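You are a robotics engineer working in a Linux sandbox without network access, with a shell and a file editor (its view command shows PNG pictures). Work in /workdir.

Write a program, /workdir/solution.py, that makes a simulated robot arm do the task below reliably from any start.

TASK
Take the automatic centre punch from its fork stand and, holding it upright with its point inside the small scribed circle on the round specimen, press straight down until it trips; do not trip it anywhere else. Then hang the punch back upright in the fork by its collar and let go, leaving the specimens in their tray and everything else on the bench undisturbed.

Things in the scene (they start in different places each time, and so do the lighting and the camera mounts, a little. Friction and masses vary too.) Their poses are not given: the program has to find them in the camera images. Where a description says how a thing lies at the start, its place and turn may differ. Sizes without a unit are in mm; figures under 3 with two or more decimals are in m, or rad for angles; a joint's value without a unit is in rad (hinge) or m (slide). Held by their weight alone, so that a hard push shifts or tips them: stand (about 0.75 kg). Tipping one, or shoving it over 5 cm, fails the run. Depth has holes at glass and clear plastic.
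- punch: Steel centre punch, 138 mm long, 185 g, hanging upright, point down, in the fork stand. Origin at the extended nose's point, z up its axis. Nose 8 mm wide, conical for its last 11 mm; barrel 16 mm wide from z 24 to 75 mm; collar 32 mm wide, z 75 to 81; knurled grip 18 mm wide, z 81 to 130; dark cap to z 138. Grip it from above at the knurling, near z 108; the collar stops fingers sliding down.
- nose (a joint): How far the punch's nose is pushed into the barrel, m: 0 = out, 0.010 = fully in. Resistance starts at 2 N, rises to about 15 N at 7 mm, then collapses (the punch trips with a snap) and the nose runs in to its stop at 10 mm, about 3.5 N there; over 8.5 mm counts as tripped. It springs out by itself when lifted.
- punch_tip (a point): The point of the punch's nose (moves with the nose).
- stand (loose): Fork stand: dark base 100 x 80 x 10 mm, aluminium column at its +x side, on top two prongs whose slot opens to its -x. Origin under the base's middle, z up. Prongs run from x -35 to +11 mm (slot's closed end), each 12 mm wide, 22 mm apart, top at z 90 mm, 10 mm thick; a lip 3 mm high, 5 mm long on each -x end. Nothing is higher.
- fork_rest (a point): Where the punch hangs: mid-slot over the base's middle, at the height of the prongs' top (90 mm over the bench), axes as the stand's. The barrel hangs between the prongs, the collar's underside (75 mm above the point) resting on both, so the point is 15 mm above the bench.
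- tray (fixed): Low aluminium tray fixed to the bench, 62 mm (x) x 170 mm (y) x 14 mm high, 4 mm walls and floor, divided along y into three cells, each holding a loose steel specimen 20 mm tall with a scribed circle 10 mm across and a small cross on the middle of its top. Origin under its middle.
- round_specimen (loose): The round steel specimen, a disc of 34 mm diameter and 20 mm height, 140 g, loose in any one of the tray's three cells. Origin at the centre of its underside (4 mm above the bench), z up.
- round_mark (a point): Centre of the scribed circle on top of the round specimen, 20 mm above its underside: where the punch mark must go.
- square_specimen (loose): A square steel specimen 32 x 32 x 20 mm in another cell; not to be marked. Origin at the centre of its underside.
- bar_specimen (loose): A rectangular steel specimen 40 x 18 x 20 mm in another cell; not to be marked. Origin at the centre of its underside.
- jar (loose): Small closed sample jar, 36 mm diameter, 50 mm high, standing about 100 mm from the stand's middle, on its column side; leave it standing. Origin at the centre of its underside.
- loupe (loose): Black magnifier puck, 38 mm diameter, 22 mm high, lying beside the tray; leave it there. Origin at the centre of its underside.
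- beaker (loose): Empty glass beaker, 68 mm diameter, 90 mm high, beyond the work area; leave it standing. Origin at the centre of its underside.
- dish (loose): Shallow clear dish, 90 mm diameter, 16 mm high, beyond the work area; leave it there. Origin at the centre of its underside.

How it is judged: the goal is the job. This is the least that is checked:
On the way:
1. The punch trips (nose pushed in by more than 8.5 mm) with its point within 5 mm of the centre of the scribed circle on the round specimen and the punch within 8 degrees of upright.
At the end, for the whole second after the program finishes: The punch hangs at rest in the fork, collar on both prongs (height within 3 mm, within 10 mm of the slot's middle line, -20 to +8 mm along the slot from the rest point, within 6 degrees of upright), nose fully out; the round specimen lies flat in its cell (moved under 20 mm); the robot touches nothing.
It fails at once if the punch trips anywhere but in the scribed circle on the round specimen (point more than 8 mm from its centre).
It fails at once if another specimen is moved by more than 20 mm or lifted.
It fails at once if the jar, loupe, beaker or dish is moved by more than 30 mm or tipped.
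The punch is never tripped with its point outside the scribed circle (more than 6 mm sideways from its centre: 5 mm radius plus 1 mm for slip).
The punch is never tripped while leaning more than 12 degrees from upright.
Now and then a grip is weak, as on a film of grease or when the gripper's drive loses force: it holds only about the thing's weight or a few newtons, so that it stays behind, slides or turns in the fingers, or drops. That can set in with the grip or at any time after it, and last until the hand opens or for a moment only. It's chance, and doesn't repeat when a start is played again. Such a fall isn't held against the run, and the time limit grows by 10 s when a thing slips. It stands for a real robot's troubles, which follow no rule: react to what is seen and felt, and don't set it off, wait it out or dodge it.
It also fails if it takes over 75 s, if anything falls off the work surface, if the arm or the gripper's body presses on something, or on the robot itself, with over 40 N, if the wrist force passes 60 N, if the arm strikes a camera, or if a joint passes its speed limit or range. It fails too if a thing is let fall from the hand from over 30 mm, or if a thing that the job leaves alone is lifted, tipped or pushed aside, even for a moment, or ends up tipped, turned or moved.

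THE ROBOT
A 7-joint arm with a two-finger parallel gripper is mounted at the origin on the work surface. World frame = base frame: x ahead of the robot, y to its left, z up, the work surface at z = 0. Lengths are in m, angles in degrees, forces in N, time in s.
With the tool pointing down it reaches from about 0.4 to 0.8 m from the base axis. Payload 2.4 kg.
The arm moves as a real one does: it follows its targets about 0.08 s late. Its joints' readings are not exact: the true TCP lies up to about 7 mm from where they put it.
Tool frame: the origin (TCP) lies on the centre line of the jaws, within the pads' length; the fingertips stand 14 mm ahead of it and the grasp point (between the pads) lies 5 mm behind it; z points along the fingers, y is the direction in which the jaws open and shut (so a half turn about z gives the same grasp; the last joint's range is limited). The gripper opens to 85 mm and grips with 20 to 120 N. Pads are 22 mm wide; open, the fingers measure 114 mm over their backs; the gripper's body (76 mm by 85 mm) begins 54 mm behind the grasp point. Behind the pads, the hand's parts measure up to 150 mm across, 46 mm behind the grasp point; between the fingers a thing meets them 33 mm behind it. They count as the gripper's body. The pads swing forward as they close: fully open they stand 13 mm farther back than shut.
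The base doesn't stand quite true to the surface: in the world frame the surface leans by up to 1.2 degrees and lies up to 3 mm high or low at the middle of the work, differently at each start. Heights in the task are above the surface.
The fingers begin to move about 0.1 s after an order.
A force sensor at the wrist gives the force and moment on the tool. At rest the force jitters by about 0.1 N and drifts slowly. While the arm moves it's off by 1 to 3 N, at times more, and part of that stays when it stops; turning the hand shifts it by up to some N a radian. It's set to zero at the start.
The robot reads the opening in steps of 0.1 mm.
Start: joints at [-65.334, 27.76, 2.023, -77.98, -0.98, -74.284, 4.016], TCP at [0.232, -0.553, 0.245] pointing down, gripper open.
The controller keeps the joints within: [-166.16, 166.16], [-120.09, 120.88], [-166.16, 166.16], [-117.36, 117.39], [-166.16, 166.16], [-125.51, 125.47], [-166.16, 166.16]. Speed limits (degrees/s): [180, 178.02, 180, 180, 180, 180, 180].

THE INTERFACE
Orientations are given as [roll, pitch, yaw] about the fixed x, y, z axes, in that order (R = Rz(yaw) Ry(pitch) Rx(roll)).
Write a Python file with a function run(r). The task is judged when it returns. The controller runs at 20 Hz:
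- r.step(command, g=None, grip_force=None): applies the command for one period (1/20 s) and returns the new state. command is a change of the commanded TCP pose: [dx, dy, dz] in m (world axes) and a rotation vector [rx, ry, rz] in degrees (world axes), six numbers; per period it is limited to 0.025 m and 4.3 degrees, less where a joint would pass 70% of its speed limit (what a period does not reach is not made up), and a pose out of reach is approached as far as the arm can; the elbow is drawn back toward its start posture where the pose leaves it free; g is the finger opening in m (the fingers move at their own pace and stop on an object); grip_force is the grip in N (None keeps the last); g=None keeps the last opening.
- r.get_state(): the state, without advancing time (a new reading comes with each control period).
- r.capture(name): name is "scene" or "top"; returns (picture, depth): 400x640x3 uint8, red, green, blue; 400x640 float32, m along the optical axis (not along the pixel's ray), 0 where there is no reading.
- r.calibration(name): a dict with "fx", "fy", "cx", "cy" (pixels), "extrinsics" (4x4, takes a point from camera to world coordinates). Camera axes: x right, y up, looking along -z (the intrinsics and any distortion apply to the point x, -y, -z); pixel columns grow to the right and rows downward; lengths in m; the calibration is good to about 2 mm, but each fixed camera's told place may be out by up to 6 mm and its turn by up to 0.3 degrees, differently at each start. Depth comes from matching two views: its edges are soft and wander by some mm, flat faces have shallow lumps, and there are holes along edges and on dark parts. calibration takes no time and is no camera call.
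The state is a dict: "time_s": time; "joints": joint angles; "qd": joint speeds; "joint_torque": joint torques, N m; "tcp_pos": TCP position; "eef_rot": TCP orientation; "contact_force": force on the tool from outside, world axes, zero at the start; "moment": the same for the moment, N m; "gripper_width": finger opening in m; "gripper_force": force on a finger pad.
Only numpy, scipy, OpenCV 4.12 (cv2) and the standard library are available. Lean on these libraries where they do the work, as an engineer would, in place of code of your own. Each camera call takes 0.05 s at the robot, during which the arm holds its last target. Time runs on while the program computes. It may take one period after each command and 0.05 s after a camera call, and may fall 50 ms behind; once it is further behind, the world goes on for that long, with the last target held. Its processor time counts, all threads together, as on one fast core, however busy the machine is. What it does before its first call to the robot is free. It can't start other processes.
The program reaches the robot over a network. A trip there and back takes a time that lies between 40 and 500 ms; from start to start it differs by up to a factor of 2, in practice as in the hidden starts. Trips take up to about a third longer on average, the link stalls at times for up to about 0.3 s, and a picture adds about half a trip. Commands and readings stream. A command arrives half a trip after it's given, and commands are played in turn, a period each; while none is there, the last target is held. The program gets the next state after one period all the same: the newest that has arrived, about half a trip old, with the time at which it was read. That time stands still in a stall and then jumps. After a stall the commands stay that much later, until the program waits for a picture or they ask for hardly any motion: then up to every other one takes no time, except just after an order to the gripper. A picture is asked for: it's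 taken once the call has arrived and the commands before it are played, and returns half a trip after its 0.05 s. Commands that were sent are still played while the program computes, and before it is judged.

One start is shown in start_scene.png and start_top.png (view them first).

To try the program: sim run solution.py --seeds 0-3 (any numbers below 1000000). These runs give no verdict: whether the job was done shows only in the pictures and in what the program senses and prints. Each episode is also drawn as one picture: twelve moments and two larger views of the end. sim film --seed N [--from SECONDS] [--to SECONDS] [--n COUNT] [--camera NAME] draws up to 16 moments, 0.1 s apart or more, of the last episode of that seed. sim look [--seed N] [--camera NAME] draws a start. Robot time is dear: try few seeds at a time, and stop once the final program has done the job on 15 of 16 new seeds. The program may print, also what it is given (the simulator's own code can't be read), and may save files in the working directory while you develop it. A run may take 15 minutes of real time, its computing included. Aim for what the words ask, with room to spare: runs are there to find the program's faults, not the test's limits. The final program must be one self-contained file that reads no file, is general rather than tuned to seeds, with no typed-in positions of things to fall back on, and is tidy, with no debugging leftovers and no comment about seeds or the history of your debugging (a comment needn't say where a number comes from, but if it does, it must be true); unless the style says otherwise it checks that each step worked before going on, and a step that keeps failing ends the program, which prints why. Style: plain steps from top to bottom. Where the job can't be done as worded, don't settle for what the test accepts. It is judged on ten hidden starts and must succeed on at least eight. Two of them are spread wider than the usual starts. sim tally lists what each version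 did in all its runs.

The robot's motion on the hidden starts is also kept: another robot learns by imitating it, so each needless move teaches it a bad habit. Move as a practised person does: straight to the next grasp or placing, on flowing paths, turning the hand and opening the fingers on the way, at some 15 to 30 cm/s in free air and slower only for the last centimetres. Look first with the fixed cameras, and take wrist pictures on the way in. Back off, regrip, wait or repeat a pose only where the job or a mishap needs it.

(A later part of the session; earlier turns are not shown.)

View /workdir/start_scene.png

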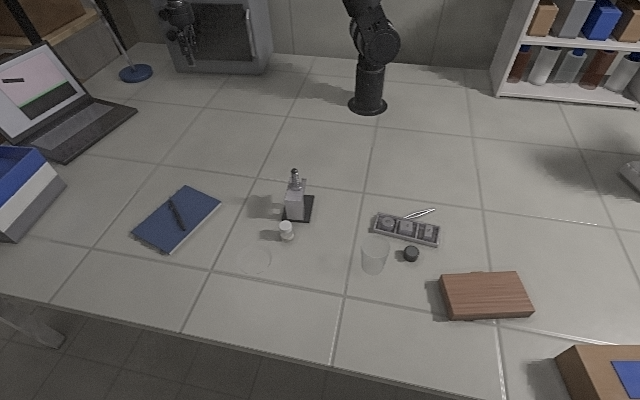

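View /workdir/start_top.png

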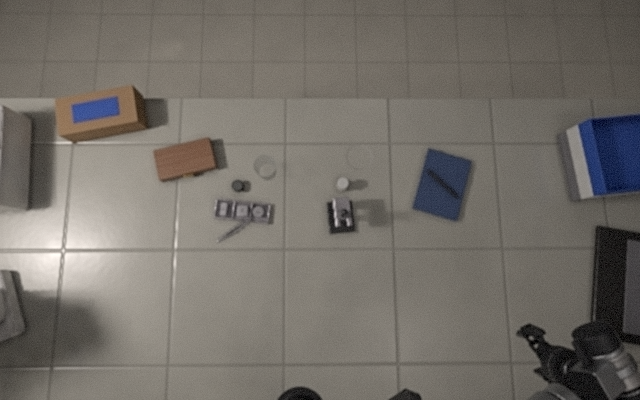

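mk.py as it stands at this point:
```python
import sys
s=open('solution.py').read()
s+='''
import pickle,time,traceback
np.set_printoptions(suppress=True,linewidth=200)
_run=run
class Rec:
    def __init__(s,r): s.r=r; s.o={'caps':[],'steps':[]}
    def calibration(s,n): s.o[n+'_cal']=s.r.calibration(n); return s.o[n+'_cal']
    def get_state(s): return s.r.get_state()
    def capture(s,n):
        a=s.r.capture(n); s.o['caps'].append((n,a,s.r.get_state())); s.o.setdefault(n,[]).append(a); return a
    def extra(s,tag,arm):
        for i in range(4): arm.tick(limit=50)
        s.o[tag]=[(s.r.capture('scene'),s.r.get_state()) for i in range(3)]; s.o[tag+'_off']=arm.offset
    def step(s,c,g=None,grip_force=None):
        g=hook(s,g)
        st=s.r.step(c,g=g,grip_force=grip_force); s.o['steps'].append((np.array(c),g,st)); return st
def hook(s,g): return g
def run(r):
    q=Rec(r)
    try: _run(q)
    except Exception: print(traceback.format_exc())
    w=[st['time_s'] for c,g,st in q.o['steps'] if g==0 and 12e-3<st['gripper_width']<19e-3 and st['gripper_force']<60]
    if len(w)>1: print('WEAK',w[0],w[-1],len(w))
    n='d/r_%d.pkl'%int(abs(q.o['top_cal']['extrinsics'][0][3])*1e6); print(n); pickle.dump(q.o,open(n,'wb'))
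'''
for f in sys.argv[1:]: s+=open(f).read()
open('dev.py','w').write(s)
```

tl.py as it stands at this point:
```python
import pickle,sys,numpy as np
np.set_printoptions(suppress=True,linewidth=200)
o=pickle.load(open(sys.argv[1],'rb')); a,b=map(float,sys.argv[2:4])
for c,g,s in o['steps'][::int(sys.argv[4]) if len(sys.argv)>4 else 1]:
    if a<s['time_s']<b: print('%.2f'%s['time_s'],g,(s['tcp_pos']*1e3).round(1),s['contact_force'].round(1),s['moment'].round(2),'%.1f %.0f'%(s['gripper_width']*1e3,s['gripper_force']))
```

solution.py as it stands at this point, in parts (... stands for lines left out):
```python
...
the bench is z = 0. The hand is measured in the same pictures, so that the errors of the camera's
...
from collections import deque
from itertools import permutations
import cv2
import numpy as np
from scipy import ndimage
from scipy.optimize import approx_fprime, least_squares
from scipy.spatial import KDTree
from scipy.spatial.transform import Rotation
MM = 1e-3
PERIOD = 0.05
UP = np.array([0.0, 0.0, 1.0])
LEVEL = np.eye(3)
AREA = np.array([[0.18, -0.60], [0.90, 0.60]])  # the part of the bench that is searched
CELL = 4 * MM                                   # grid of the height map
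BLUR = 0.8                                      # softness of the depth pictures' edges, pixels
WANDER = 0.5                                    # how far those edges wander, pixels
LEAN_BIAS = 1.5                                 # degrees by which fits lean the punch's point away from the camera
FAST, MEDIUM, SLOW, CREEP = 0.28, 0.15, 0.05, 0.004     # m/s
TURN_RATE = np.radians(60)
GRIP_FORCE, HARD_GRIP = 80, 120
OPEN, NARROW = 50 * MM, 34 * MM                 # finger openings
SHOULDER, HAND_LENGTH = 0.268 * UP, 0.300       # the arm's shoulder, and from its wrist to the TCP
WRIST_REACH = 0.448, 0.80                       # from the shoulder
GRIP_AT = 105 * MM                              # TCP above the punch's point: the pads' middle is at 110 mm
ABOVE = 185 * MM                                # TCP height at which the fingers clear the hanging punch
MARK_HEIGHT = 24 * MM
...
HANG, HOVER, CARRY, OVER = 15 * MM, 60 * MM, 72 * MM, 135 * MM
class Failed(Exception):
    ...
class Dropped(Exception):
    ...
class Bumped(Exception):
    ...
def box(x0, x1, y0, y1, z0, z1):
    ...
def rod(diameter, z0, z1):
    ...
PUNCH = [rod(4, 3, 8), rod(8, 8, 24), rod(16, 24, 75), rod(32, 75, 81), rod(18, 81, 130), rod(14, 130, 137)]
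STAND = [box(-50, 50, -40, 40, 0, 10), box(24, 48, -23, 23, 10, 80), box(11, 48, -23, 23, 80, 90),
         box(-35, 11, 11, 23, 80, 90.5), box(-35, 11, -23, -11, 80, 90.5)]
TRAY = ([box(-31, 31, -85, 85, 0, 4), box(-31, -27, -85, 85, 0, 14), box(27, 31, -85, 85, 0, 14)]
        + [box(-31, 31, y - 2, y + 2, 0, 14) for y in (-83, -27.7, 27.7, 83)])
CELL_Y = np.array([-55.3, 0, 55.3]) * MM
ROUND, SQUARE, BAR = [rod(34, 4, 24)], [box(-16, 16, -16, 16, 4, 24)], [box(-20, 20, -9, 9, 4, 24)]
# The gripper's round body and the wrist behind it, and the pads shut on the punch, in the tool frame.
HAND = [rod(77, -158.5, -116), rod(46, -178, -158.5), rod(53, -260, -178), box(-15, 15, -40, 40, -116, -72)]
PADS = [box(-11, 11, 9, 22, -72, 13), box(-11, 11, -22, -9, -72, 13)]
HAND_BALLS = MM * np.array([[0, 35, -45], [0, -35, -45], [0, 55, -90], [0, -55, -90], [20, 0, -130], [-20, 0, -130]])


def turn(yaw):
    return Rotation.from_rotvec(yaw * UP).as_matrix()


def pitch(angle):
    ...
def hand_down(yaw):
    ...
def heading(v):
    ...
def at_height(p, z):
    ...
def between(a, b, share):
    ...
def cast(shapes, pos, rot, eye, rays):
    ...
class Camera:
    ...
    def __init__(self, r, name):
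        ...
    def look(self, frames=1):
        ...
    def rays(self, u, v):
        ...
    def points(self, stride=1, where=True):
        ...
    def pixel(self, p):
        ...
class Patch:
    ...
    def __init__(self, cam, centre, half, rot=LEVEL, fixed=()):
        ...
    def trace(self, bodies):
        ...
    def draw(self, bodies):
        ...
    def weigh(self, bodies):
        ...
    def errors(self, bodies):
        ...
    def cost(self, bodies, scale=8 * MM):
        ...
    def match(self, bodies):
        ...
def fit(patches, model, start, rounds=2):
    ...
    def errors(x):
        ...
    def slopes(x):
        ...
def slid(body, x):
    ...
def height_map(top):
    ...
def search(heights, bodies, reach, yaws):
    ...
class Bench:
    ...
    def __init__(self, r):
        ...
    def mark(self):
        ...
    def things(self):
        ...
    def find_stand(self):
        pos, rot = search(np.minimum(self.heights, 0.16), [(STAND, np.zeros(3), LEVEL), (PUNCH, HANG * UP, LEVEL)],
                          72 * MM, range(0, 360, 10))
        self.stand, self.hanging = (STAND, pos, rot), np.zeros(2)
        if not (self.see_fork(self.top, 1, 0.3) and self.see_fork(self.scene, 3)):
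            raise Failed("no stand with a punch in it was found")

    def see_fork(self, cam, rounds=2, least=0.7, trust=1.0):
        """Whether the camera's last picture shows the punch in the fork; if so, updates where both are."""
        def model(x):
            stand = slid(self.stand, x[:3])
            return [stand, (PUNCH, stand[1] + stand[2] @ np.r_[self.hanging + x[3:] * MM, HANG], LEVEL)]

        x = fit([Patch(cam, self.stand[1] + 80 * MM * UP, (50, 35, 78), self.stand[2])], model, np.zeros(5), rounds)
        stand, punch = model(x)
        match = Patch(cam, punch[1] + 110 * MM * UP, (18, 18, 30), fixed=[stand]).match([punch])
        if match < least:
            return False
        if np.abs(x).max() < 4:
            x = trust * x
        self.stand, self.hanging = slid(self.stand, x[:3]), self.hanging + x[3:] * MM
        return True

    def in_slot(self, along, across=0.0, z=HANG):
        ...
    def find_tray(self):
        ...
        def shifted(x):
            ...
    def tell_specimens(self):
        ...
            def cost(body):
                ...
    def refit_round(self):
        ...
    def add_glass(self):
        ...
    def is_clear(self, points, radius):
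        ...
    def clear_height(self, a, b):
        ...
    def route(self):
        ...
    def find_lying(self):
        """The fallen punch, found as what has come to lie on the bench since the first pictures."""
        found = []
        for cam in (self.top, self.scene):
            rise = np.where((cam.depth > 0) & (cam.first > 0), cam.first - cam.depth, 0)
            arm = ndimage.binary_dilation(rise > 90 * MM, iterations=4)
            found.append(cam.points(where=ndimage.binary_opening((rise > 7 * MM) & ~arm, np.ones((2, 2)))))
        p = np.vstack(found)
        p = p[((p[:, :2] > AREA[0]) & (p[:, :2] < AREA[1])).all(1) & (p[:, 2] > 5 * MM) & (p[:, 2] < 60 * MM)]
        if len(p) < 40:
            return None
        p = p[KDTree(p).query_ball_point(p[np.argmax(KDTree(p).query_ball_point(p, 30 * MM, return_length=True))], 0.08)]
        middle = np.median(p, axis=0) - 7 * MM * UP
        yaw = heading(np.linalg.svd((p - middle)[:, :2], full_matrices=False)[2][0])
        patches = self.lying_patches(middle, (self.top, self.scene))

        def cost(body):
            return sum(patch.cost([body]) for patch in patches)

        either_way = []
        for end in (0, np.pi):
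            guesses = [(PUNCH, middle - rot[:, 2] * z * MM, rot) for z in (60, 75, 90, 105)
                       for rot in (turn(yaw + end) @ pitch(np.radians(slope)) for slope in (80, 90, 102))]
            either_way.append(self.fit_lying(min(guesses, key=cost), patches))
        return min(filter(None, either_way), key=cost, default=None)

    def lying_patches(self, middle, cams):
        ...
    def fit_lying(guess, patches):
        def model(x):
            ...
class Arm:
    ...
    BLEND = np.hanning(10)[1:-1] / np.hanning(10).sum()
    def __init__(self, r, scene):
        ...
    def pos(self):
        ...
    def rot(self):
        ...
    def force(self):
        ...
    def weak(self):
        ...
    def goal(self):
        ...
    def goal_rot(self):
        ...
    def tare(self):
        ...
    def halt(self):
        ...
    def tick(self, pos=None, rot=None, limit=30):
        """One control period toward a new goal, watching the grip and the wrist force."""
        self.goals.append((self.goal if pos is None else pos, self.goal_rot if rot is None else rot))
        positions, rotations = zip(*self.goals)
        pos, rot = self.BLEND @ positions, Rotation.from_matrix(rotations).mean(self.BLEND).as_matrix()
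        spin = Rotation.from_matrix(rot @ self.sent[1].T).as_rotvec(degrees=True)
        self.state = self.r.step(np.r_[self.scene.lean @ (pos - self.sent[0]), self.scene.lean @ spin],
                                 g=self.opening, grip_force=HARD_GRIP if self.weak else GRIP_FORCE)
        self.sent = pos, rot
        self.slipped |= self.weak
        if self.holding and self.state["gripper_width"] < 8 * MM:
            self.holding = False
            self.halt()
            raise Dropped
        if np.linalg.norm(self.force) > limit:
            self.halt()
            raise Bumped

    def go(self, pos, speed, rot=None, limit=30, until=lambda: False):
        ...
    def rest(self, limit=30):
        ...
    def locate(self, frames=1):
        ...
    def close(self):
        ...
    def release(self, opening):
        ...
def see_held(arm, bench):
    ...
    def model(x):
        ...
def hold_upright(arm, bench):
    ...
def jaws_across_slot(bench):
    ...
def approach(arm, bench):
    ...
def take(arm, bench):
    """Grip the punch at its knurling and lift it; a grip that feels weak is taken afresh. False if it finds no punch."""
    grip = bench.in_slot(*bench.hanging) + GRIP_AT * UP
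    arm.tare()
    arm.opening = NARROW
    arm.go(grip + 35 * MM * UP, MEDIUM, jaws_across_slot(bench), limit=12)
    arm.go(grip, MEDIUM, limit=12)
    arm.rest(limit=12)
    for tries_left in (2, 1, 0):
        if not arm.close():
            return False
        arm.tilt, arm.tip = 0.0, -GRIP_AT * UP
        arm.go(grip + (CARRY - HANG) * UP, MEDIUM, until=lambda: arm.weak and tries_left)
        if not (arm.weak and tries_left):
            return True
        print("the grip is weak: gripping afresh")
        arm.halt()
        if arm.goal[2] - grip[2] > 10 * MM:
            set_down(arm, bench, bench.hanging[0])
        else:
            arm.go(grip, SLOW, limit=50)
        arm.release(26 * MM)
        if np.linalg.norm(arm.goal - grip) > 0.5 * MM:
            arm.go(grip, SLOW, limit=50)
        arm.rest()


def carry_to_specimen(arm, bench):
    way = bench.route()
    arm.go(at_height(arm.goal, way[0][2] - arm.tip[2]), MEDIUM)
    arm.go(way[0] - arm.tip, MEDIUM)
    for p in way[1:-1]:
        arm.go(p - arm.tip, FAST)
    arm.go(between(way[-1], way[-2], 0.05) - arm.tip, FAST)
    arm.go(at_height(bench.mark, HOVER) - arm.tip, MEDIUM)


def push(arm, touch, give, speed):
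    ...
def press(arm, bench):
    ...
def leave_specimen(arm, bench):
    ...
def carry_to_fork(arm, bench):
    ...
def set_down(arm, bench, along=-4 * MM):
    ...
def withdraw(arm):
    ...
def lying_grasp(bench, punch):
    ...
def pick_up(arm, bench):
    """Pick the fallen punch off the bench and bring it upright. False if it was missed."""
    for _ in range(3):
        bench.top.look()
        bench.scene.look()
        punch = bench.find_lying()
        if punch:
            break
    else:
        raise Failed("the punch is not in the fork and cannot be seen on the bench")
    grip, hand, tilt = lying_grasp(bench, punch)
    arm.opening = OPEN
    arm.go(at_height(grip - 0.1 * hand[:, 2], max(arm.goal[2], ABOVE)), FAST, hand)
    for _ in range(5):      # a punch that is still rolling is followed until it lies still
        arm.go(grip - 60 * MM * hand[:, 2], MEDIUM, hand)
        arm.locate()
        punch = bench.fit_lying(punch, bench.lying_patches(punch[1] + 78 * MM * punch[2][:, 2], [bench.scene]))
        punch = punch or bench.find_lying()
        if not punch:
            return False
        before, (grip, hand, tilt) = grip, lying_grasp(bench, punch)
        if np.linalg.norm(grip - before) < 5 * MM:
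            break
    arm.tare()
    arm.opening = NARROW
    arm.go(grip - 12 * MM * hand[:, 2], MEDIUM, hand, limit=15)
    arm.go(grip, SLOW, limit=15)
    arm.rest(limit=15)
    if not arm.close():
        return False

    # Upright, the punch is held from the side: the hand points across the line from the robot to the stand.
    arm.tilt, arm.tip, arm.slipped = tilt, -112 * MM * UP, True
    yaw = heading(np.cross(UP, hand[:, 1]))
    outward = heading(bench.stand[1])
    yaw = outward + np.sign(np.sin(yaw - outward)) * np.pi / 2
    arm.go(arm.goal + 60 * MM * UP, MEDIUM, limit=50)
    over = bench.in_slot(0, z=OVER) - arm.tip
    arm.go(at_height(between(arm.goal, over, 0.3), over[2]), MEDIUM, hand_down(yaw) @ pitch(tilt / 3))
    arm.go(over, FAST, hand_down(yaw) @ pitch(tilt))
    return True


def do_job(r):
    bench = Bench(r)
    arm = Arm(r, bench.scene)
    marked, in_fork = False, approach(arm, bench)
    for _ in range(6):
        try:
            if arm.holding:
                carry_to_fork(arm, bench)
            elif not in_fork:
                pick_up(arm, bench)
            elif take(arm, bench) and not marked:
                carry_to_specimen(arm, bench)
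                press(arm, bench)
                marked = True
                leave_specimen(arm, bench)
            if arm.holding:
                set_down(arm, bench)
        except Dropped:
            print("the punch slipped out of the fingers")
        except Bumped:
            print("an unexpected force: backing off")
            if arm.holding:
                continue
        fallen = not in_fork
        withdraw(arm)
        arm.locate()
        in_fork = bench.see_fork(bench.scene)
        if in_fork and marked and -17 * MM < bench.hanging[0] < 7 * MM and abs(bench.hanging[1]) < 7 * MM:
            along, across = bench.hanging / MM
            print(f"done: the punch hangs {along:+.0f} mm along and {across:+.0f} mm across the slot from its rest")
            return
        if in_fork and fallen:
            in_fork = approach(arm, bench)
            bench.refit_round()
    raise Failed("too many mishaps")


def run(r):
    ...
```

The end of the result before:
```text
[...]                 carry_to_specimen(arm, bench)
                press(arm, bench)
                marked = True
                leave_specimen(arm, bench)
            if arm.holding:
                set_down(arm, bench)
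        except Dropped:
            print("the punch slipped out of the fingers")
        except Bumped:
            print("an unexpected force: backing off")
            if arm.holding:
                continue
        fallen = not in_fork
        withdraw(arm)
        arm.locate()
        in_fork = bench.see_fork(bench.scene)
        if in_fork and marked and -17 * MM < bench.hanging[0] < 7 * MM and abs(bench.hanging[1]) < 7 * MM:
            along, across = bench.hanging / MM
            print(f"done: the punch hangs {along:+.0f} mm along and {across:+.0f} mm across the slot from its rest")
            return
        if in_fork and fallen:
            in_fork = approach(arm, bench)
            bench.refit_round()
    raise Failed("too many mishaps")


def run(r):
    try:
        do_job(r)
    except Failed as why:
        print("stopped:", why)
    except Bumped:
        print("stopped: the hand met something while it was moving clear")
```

```bash
cd /workdir; python3 - <<'E'
s=open('solution.py').read()
def rep(a,b):
    global s
    assert s.count(a)==1,(a,s.count(a)); s=s.replace(a,b)
rep("HARD_GRIP if self.weak else","HARD_GRIP if self.holding and self.slipped else")
rep('''        p = p[KDTree(p).query_ball_point(p[np.argmax(KDTree(p).query_ball_point(p, 30 * MM, return_length=True))], 0.08)]
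''','''        densest = p[np.argmax(KDTree(p).query_ball_point(p, 30 * MM, return_length=True))]
        p = p[np.linalg.norm(p - densest, axis=1) < 80 * MM]
''')
rep("Grip the punch at its knurling and lift it; a grip that feels weak is taken afresh. False if it finds no punch.","Grip the punch at its knurling and lift it, gripping afresh if the grip feels weak. False if it is missed.")
rep('bring it upright. False if it was missed."""','bring it upright over the fork; the hand stays empty on a miss."""')
rep("        if not punch:\n            return False\n","        if not punch:\n            return\n")
rep("    if not arm.close():\n        return False\n\n","    if not arm.close():\n        return\n\n")
rep("pitch(tilt))\n    return True\n","pitch(tilt))\n")
rep("HAND_BALLS = MM","# Points that outline the hand's bulk, for checking that it has room.\nHAND_BALLS = MM")
rep('''shows the punch in the fork; if so, updates where both are."""''','''shows the punch in the fork; if so, updates where both are.

        Of a small change only the share `trust` is taken, which averages the picture with earlier ones.
        """''')
rep('''        self.stand, self.hanging = (STAND, pos, rot), np.zeros(2)
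''','''        self.stand = (STAND, pos, rot)
        self.hanging = np.zeros(2)      # the punch's place along and across the slot
''')
rep('''def carry_to_specimen(arm, bench):
''','''def carry_to_specimen(arm, bench):
    """Carry the punch out of the fork to a little above the mark."""
''')
rep('''def do_job(r):
''','''def do_job(r):
    """Take, carry, press, carry back, hang, check. The loop goes round again only after a mishap."""
''')
open('solution.py','w').write(s)
E
awk 'length>120{print FNR}' solution.py; sim run solution.py --seeds 100-107
```

```text
seed 100: ran (18.89 s, 0.58 s of it while the program computed)
  peaks (forces smoothed over 0.04 s; joint_speed as a share of its limit): {'wrist_N': 17.74, 'joint_speed': 0.18}
  printed:
    tripped at 11.3 s: 16 N at most, 11.5 mm of travel
    done: the punch hangs -5 mm along and -2 mm across the slot from its rest
seed 101: ran (19.5 s, 0.66 s of it while the program computed)
  peaks (forces smoothed over 0.04 s; joint_speed as a share of its limit): {'wrist_N': 18.24, 'joint_speed': 0.21}
  printed:
    tripped at 12.3 s: 16 N at most, 11.6 mm of travel
    done: the punch hangs -4 mm along and -2 mm across the slot from its rest
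seed 102: ran (29.95 s, 0.63 s of it while the program computed)
  peaks (forces smoothed over 0.04 s; joint_speed as a share of its limit): {'wrist_N': 17.06, 'joint_speed': 0.21}
  printed:
    the grip is weak: gripping afresh
    the grip is weak: gripping afresh
    the punch slid in the fingers: checking its point before pressing on
    tripped at 21.9 s: 16 N at most, 11.2 mm of travel
    done: the punch hangs -2 mm along and +4 mm across the slot from its rest
seed 103: ran (18.07 s, 0.62 s of it while the program computed)
  peaks (forces smoothed over 0.04 s; joint_speed as a share of its limit): {'wrist_N': 13.93, 'joint_speed': 0.19}
  printed:
    tripped at 11.3 s: 16 N at most, 11.4 mm of travel
    done: the punch hangs -5 mm along and -4 mm across the slot from its rest
seed 104: ran (17.22 s, 0.53 s of it while the program computed)
  peaks (forces smoothed over 0.04 s; joint_speed as a share of its limit): {'wrist_N': 13.58, 'joint_speed': 0.18}
  printed:
    tripped at 10.2 s: 16 N at most, 11.3 mm of travel
    done: the punch hangs -3 mm along and -1 mm across the slot from its rest
seed 105: ran (17.77 s, 0.46 s of it while the program computed)
  peaks (forces smoothed over 0.04 s; joint_speed as a share of its limit): {'wrist_N': 47.62, 'joint_speed': 0.22}
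  printed:
    tripped at 10.3 s: 16 N at most, 11.6 mm of travel
    the punch leans 4 degrees in the fingers: turning it upright
    stopped: the hand met something while it was moving clear
seed 106: ran (21.5 s, 0.62 s of it while the program computed)
  peaks (forces smoothed over 0.04 s; joint_speed as a share of its limit): {'wrist_N': 20.33, 'joint_speed': 0.18}
  printed:
    tripped at 13.3 s: 16 N at most, 11.4 mm of travel
    done: the punch hangs -4 mm along and -1 mm across the slot from its rest
seed 107: ran (17.04 s, 0.44 s of it while the program computed)
  peaks (forces smoothed over 0.04 s; joint_speed as a share of its limit): {'wrist_N': 19.31, 'joint_speed': 0.23}
  printed:
    tripped at 10.2 s: 16 N at most, 11.5 mm of travel
    done: the punch hangs -4 mm along and -0 mm across the slot from its rest
seed 100 drawn, picture: /workdir/pics/film_50_100.png
seed 101 drawn, picture: /workdir/pics/film_50_101.png
seed 102 drawn, picture: /workdir/pics/film_50_102.png
seed 103 drawn, picture: /workdir/pics/film_50_103.png
seed 104 drawn, picture: /workdir/pics/film_50_104.png
seed 105 drawn, picture: /workdir/pics/film_50_105.png
seed 106 drawn, picture: /workdir/pics/film_50_106.png
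seed 107 drawn, picture: /workdir/pics/film_50_107.png
8 run
```

```bash
cd /workdir; sim film --seed 105 --from 13 --to 17.5 --n 16
```

View /workdir/pics/film_50_105.png

```text
picture: /workdir/pics/part_1_105.png
```

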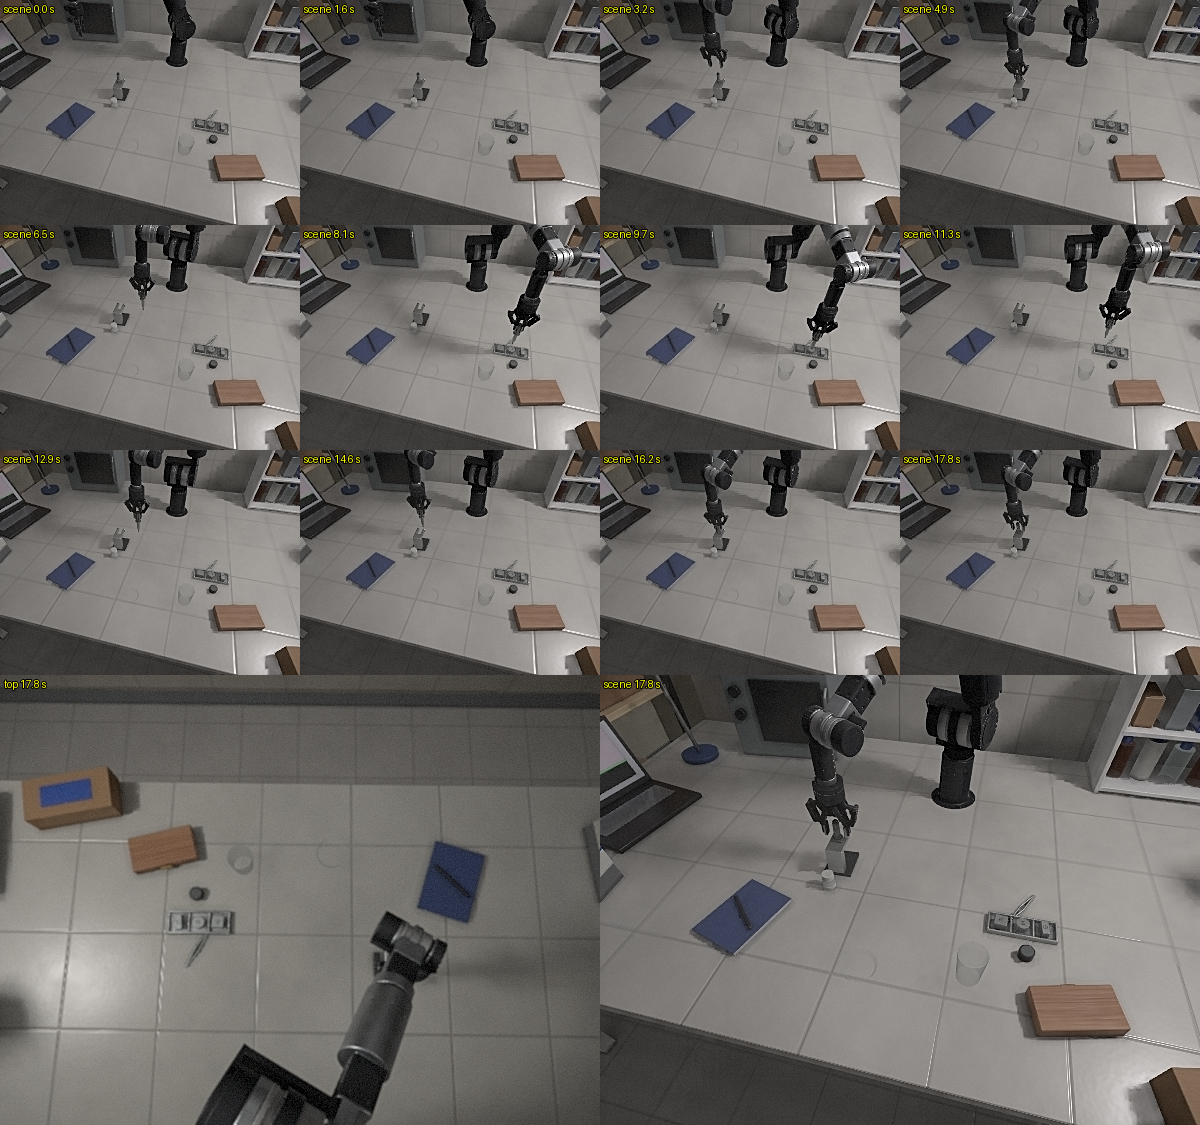

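```bash
cd /workdir; sed -i "s/open('solution.py')/open('dbg.py')/" mk.py; python3 mk.py; sim run dev.py --seeds 105,103 | grep -v 'fork top' | tee log.txt; f=$(grep -o 'd/r_[0-9]*.pkl' log.txt); for x in $f; do echo $x; python3 tl.py $x 14.6 19 | head -60; done
```

```text
seed 105: ran (23.37 s, 0.76 s of it while the program computed)
  peaks (forces smoothed over 0.04 s; joint_speed as a share of its limit): {'wrist_N': 46.73, 'joint_speed': 0.22}
  printed:
    fork scene [-11.4 -11.5  -0.7  -0.2   1.8] [-3.1  0.7] 0.97 [ 0.428 -0.273  0.   ] 1
    mark [0.5494 0.248  0.024 ] (1, 0, 2) 59
    hand 3.5 [-7.8 -6.6  6.9] 0.97 lag [ 1.1  0.6 -0.2] [ -38.   17.   12. -100.   -4.  -63.  -26.]
    fork scene [ 0.3 -0.6  0.5 -1.  -1.7] [-4. -1.] 1.0 [ 0.428 -0.274  0.   ] 2
    grip 4.8083 0.016224 [ 0.2  0.2 -1. ]
    carry 0.07200000000000001
    hand 8.7 [3.4 1.6 0.3] 0.97 lag [-0.4  1.4 -1.4] [ 19.  32.  12. -83.  -7. -66.  31.]
    held [ 2.5  0.8  0.4 -1.2] 1.0 False
       used [2.3 0.6 0.1]
    the punch slid in the fingers: checking its point before pressing on
    hand 10.9 [ 0.2 -0.1  0.4] 0.98 lag [-0.9  0.3 -2. ] [ 23.  35.   7. -86.  -5. -60.  30.]
    held [ 1.6  0.8 -6.4 -2. ] 1.0 True
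       used [ 1.4  0.7 -7.7]
    off [ 0.3 -0.4 -2.2]
    tripped at 13.0 s: 16 N at most, 11.1 mm of travel
    carry 0.07200000000000001
    hand 17.8 [-4.1 -0.6  0.6] 0.99 lag [-0.2  0.1 -1.3] [ -19.   19.  -15. -104.    5.  -58.  -38.]
    held [  2.6  -0.1 -11.9   1.1] 0.98 True
       used [  2.6  -0.1 -11.9   1.1]
    the punch leans 3 degrees in the fingers: turning it upright
    hand 19.1 [ 0.8  0.3 -0.4] 0.99 lag [-0.7  0.4 -1.2] [ -19.   20.  -14. -103.    4.  -61.  -36.]
    held [  2.9  -0.2 -14.4  -2.2] 0.97 True
       used [  3.2  -0.6 -15.3]
    down 20.25 [ 0.8 -0.3  6.4] [0.8 2.2 5.7]
    hand 21.9 [-0.5 -1.1 -0.3] 0.97 lag [-0.3  0.4 -1.1] [-22.  23.  -7. -95.   1. -65. -30.]
    fork scene [-0.3  2.9 -0.4 -1.8  2.1] [-5.8  2.1] 1.0 [ 0.428 -0.271  0.   ] 1
    done: the punch hangs -6 mm along and +2 mm across the slot from its rest
    WEAK 14.5583 15.0167 8
    d/r_412355.pkl
seed 103: ran (18.95 s, 0.58 s of it while the program computed)
  peaks (forces smoothed over 0.04 s; joint_speed as a share of its limit): {'wrist_N': 13.94, 'joint_speed': 0.2}
  printed:
    fork scene [ -4.7 -14.6   0.2  -1.3  -1.7] [-3.5 -0.5] 0.98 [0.547 0.166 0.   ] 10
    mark [ 0.5688 -0.1691  0.024 ] (0, 2, 1) 45
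    hand 5.2 [-3.4 -8.  -3. ] 0.98 lag [-0.1  0.9 -0.3] [  7.  24.  18. -94.  -9. -63.  18.]
    fork scene [-0.2  0.6 -0.7  0.  -0.3] [-3.5 -0.8] 0.99 [0.547 0.167 0.   ] 9
    grip 6.4667 0.016224 [ 0.   0.3 -1.2]
    carry 0.07200000000000001
    hand 9.6 [-2.9 -0.7  1.4] 0.98 lag [ 0.1 -0.4 -0.1] [-13.  31.   0. -86.   0. -63. -22.]
    held [ 1.7  1.  -0.2 -0.1] 1.0 False
       used [ 1.7  0.7 -0.1]
    tripped at 11.2 s: 16 N at most, 11.3 mm of travel
    xy [  0.5  -0.8 -10.4]
    carry 0.07200000000000001
    hand 14.8 [ 2.5  1.5 -1. ] 0.98 lag [ 0.1  0.  -0.1] [  21.   21.    3. -100.   -2.  -59.   15.]
    held [ 2.   1.4 -0.2 -3.2] 0.98 False
       used [ 1.9  1.1 -0.5]
    down 16.0083 [ 0.7 -0.3  1.1] [0.9 0.8 8.7]
    hand 17.5 [ 0.7 -1.3  0.5] 0.98 lag [ 0.   0.  -0.5] [ 20.  27.   1. -89.  -1. -63.  13.]
    fork scene [ 0.5  0.6 -1.   0.7 -2.5] [-3.3 -2.5] 0.98 [0.548 0.167 0.   ] 8
    done: the punch hangs -3 mm along and -3 mm across the slot from its rest
    d/r_404863.pkl
seed 103 drawn, picture: /workdir/pics/film_52_103.png
seed 105 drawn, picture: /workdir/pics/film_52_105.png
2 run
d/r_412355.pkl
14.62 0.0 [552.3 253.3 112.8] [-0.5  0.5 11.2] [ 0.27 -0.09 -0.01] 16.6 62
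14.67 0.0 [552.4 253.4 117.5] [-1.   0.   6.5] [ 0.14 -0.01 -0.02] 16.6 61
14.71 0.0 [552.2 253.4 122.1] [-1.1  0.1 -2.1] [ 0.01 -0.01 -0.03] 16.6 56
14.75 0.0 [551.6 253.1 127.1] [-1.2  0.  -2.3] [ 0.02 -0.01 -0.02] 16.6 56
14.81 0.0 [551.4 253.  135.2] [-1.  -0.2 -2.2] [ 0.01  0.01 -0.03] 16.6 56
14.86 0.0 [551.9 253.1 143. ] [-0.3 -0.3 -2.2] [ 0.02 -0.02 -0.02] 16.6 56
14.92 0.0 [552.4 253.2 152. ] [-0.7 -0.7 -1.7] [ 0.04 -0.05 -0.03] 16.6 56
14.96 0.0 [552.2 252.8 157.8] [-0.9  0.3 -1.3] [ 0.1  -0.04 -0.02] 16.6 56
15.02 0.0 [551.2 250.1 164.7] [-0.3  1.2 -1.1] [ 0.15 -0.05 -0.02] 16.6 56
15.07 0.0 [549.3 244.5 169. ] [ 0.2  1.1 -1.4] [ 0.19 -0.14 -0.03] 16.5 62
15.12 0.0 [545.3 235.1 171.4] [-0.5  0.6 -1.5] [ 0.11 -0.04 -0.03] 16.5 62
15.16 0.0 [541.3 225.4 172.2] [-0.3  0.9 -0.6] [ 0.07 -0.04 -0.01] 16.5 62
15.22 0.0 [535.1 210.  172.5] [-0.4  0.3 -1.1] [ 0.02 -0.03 -0.02] 16.5 62
15.26 0.0 [530.4 198.6 172.6] [-0.1 -0.6 -1.6] [ 0.02 -0.01 -0.01] 16.5 62
15.31 0.0 [525.  185.  172.7] [-0.7 -0.2 -0.7] [-0.   -0.03 -0.03] 16.5 62
15.36 0.0 [519.7 171.6 172.8] [-0.8 -0.5 -1.6] [-0.   -0.02 -0.03] 16.5 62
15.42 0.0 [513.6 156.3 173. ] [-1.3 -0.4 -2.2] [ 0.   -0.02 -0.02] 16.5 62
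15.45 0.0 [510.2 147.5 173.1] [-0.7 -0.7 -2.2] [ 0.01 -0.04 -0.03] 16.5 62
15.52 0.0 [503.2 130.1 173.2] [-0.5 -0.5 -1.7] [ 0.02 -0.01 -0.02] 16.5 62
15.56 0.0 [498.8 119.2 173.3] [-0.5 -0.5 -1.3] [ 0.   -0.01 -0.02] 16.5 62
15.61 0.0 [493.6 106.1 173.4] [-0.1 -0.4 -1.9] [ 0.01 -0.02 -0.03] 16.5 62
15.67 0.0 [487.4  90.8 173.5] [-0.1 -0.2 -3. ] [ 0.   -0.01 -0.02] 16.5 62
15.71 0.0 [483.1  79.9 173.6] [-1.2  0.  -2.7] [ 0.01 -0.02 -0.03] 16.5 62
15.77 0.0 [476.9  64.7 173.7] [-1.3 -1.1 -1.9] [ 0.02 -0.03 -0.03] 16.5 62
15.81 0.0 [472.6  53.8 173.7] [-1.6 -1.2 -1.5] [ 0.02 -0.02 -0.03] 16.5 62
15.86 0.0 [467.3  40.7 173.8] [-0.5 -0.6 -2. ] [-0.   -0.03 -0.03] 16.5 62
15.91 0.0 [462.   27.6 173.9] [-0.6 -0.3 -2.8] [ 0.01 -0.01 -0.03] 16.5 62
15.97 0.0 [455.9  12.4 174. ] [-0.6  0.3 -2.6] [ 0.01 -0.03 -0.02] 16.5 62
16.02 0.0 [450.7  -0.7 174.1] [-0.9 -0.6 -2.3] [ 0.01 -0.02 -0.02] 16.5 62
16.07 0.0 [445.4 -13.8 174.2] [-0.1 -0.3 -2. ] [ 0.01 -0.01 -0.02] 16.5 62
16.12 0.0 [440.2 -26.8 174.3] [-1.2  0.2 -2.4] [ 0.01 -0.02 -0.03] 16.5 62
16.17 0.0 [434.9 -39.9 174.3] [-0.4  0.  -2.7] [ 0.   -0.   -0.02] 16.5 62
16.22 0.0 [429.7 -53.  174.4] [-1.2 -0.  -2.2] [-0.   -0.01 -0.02] 16.5 62
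16.26 0.0 [425.4 -63.9 174.5] [-1.8 -0.1 -2.4] [ 0.02 -0.04 -0.03] 16.5 62
16.32 0.0 [419.5 -79.2 174.6] [-1.7  1.3 -2.9] [ 0.02  0.01 -0.02] 16.5 62
16.36 0.0 [415.5 -90.2 174.7] [-1.6  0.5 -3. ] [ 0.01 -0.01 -0.03] 16.5 62
16.42 0.0 [ 410.1 -105.8  174.8] [-1.1  0.5 -2.3] [ 0.02 -0.   -0.02] 16.5 62
16.46 0.0 [ 406.4 -116.9  175. ] [-0.7 -0.4 -1.9] [ 0.01 -0.02 -0.02] 16.5 62
16.52 0.0 [ 400.8 -132.4  175.3] [-0.8 -0.1 -2.3] [ 0.   -0.04 -0.03] 16.5 62
16.56 0.0 [ 396.3 -143.3  175.2] [-0.5  1.  -2.5] [-0.02 -0.04 -0.01] 16.5 62
16.62 0.0 [ 389.8 -158.6  175. ] [-1.5  0.2 -3.6] [-0.   -0.01 -0.03] 16.5 62
16.66 0.0 [ 385.1 -169.3  175. ] [-1.5  0.2 -2.7] [-0.01 -0.   -0.  ] 16.5 62
16.71 0.0 [ 379.9 -182.2  175.1] [-1.5  0.9 -2.8] [ 0.01 -0.   -0.02] 16.5 62
16.76 0.0 [ 375.4 -195.1  175.3] [-1.6  0.5 -2.2] [-0.    0.03 -0.03] 16.5 62
16.81 0.0 [ 371.9 -207.8  175.5] [-1.4 -0.  -2.1] [-0.01  0.05 -0.02] 16.5 62
16.86 0.0 [ 369.7 -220.5  175.6] [-0.8 -0.4 -1.4] [ 0.01  0.03 -0.03] 16.5 62
16.91 0.0 [ 369.  -233.1  175.7] [-0.9 -0.5 -1.8] [-0.03  0.02 -0.02] 16.5 62
16.96 0.0 [ 369.1 -245.   175.7] [-1.1 -0.6 -1.5] [-0.07 -0.01 -0.03] 16.5 62
17.01 0.0 [ 369.4 -255.2  175.6] [-0.7 -0.6 -1.5] [-0.08 -0.03 -0.03] 16.5 62
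17.06 0.0 [ 369.4 -263.   175.4] [-1.2 -1.4 -1.9] [-0.13 -0.02 -0.02] 16.5 62
17.84 0.0 [ 370.7 -269.3  174.8] [-0.9 -0.3 -1.9] [ 0.01 -0.02 -0.02] 16.5 62
17.97 0.0 [ 370.8 -269.2  174.6] [-0.8 -0.1 -1.9] [ 0.02 -0.03 -0.02] 16.5 62
18.02 0.0 [ 370.8 -269.2  174.5] [-0.9 -0.3 -1.9] [ 0.01 -0.04 -0.02] 16.5 62
18.07 0.0 [ 370.8 -269.2  174.5] [-0.8 -0.3 -2. ] [ 0.02 -0.05 -0.02] 16.5 62
18.11 0.0 [ 370.8 -269.3  174.6] [-1.  -0.3 -2. ] [-0.   -0.01 -0.03] 16.5 62
18.17 0.0 [ 370.5 -269.2  174.6] [-1.4 -0.3 -2. ] [ 0.02 -0.02 -0.03] 16.5 62
18.22 0.0 [ 370.4 -269.4  174.7] [-1.1 -0.3 -1.7] [ 0.02 -0.02 -0.02] 16.5 62
18.26 0.0 [ 370.3 -269.7  174.7] [-1.  -0.5 -1.8] [ 0.01 -0.05 -0.04] 16.5 62
18.32 0.0 [ 370.5 -270.1  174.6] [-0.7 -0.5 -1.9] [-0.   -0.06 -0.03] 16.5 62
d/r_404863.pkl
14.81 0.0 [488.3 165.3 171.6] [-0.2  0.6 -1.7] [ 0.02  0.02 -0.  ] 16.2 78
14.86 0.0 [488.3 165.3 171.5] [-0.2  0.5 -1.8] [0.02 0.02 0.02] 16.2 78
14.91 0.0 [488.3 165.4 171.5] [-0.2  0.5 -1.9] [0.02 0.03 0.  ] 16.2 78
14.97 0.0 [488.3 165.4 171.5] [-0.3  0.7 -1.8] [0.04 0.04 0.01] 16.2 78
15.02 0.0 [488.5 165.  171.5] [-0.3  0.6 -1.8] [ 0.02  0.04 -0.02] 16.2 78
15.06 0.0 [488.9 164.6 171.3] [-0.4  0.4 -1.7] [0.01 0.07 0.01] 16.2 78
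15.10 0.0 [489.7 164.4 170.7] [-0.4  0.6 -1.8] [ 0.    0.04 -0.  ] 16.2 78
15.16 0.0 [491.8 164.5 169.2] [-1.3  0.3 -1. ] [-0.03  0.07 -0.01] 16.2 78
15.20 0.0 [494.5 165.4 167.3] [-1.4  0.2 -1.3] [-0.01  0.08 -0.  ] 16.2 78
15.27 0.0 [500.6 167.3 162.7] [-1.1  0.5 -1.3] [ 0.02  0.08 -0.01] 16.2 78
15.31 0.0 [505.3 168.3 158.9] [-0.5  0.6 -1.8] [ 0.04  0.04 -0.  ] 16.2 78
15.36 0.0 [511.3 169.  154. ] [-0.6  0.7 -1.8] [ 0.05  0.04 -0.01] 16.2 78
15.40 0.0 [516.4 169.4 149.7] [-0.2  0.6 -1.4] [ 0.03  0.02 -0.  ] 16.2 78
15.46 0.0 [523.5 170.  143.9] [-0.5  1.  -1.5] [ 0.02  0.02 -0.  ] 16.2 78
15.51 0.0 [529.3 170.8 139.1] [-0.   0.7 -1.6] [ 0.03 -0.   -0.  ] 16.2 78
15.55 0.0 [533.6 171.5 135.4] [-0.7  1.3 -1.4] [0.04 0.   0.01] 16.2 78
15.61 0.0 [538.5 172.3 130.6] [-0.4  0.7 -1.4] [ 0.01 -0.02  0.01] 16.2 78
15.66 0.0 [541.2 172.8 127.2] [-0.3  0.7 -1.6] [ 0.02 -0.03  0.01] 16.2 78
15.72 0.0 [542.7 173.3 123.9] [ 0.3  0.5 -1.8] [ 0.03 -0.01  0.  ] 16.2 78
15.77 0.0 [543.4 173.6 121.9] [-0.2  0.2 -2.1] [0.01 0.01 0.01] 16.2 78
15.81 0.0 [544.  173.9 120.8] [ 0.2  0.6 -1.9] [0.03 0.01 0.01] 16.2 78
15.86 0.0 [544.3 174.1 119.6] [-0.3  0.9 -1.5] [ 0.05  0.01 -0.  ] 16.2 78
15.91 0.0 [544.2 173.9 118.3] [-0.2  0.9 -2. ] [0.05 0.02 0.01] 16.2 78
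15.95 0.0 [544.1 173.6 117.4] [-0.3  0.5 -1.9] [ 0.02  0.02 -0.  ] 16.2 78
16.01 0.0 [544.1 173.3 116.7] [-1.2  0.7  6.9] [ 0.15  0.23 -0.  ] 16.2 79
16.06 0.05 [544.1 173.3 116.7] [-1.6  0.7  8.5] [ 0.12  0.28 -0.  ] 16.2 79
16.11 0.05 [544.1 173.3 116.7] [-1.7  0.6  7.5] [0.08 0.3  0.01] 16.2 79
16.16 0.05 [544.1 173.3 116.7] [-1.8  0.4 10. ] [0.11 0.33 0.01] 16.2 79
16.21 0.05 [544.1 173.3 116.7] [-1.9  0.6 11.9] [ 0.11  0.36 -0.  ] 16.2 79
16.26 0.05 [544.1 173.3 116.7] [-1.8  0.6 12. ] [0.13 0.31 0.01] 16.2 79
16.30 0.05 [544.1 173.3 116.4] [0.1 0.5 0. ] [0.02 0.01 0.02] 18.6 0
16.36 0.05 [543.9 173.4 115.8] [-0.2  0.6 -0.2] [ 0.02  0.04 -0.01] 27.0 0
16.42 0.05 [543.6 173.4 115.2] [-0.3  0.5 -0. ] [0.02 0.02 0.01] 35.8 0
16.47 0.05 [543.5 173.3 114.8] [-0.3  0.4  0.1] [0.   0.04 0.  ] 43.2 0
16.52 0.05 [543.3 173.3 114.6] [-0.3  0.6  0.1] [0.03 0.02 0.01] 49.4 0
16.57 0.05 [543.2 173.3 114.4] [-0.4  0.4 -0. ] [0.03 0.04 0.01] 50.0 0
16.61 0.05 [543.1 173.3 114.4] [-0.2  0.6 -0.1] [ 0.03  0.03 -0.  ] 50.0 0
16.67 0.05 [543.  173.3 114.4] [-0.2  0.7 -0.3] [ 0.03  0.02 -0.  ] 50.0 0
16.71 0.05 [542.7 173.2 114.9] [-0.3  0.7 -0.8] [ 0.01  0.03 -0.02] 50.0 0
16.76 0.05 [542.2 173.1 116.8] [ 0.3  0.8 -1. ] [ 0.03  0.03 -0.  ] 50.0 0
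16.80 0.05 [542.1 173.1 119.9] [ 0.2  0.3 -1.5] [0.04 0.03 0.01] 50.0 0
16.86 0.05 [542.2 173.2 126.7] [-0.9  0.9 -0.8] [0.03 0.03 0.01] 50.0 0
16.91 0.05 [542.5 173.3 134. ] [-0.9  0.7 -0.5] [0.03 0.03 0.  ] 50.0 0
16.97 0.05 [542.9 173.5 143.5] [-0.9  0.8 -0.6] [0.02 0.02 0.01] 50.0 0
17.01 0.05 [543.1 173.6 150.2] [-1.2  0.7  0.1] [0.02 0.02 0.  ] 50.0 0
17.07 0.05 [543.2 173.7 159.2] [-0.5  0.8 -0.1] [ 0.04  0.05 -0.  ] 50.0 0
17.12 0.05 [543.3 173.7 166.3] [-0.3  1.1 -0.3] [0.05 0.02 0.01] 50.0 0
17.15 0.05 [543.3 173.8 170.5] [-0.7  0.6  0.1] [0.04 0.04 0.01] 50.0 0
17.21 0.05 [543.4 173.8 176.5] [0.  0.5 0.7] [0.03 0.02 0.02] 50.0 0
```

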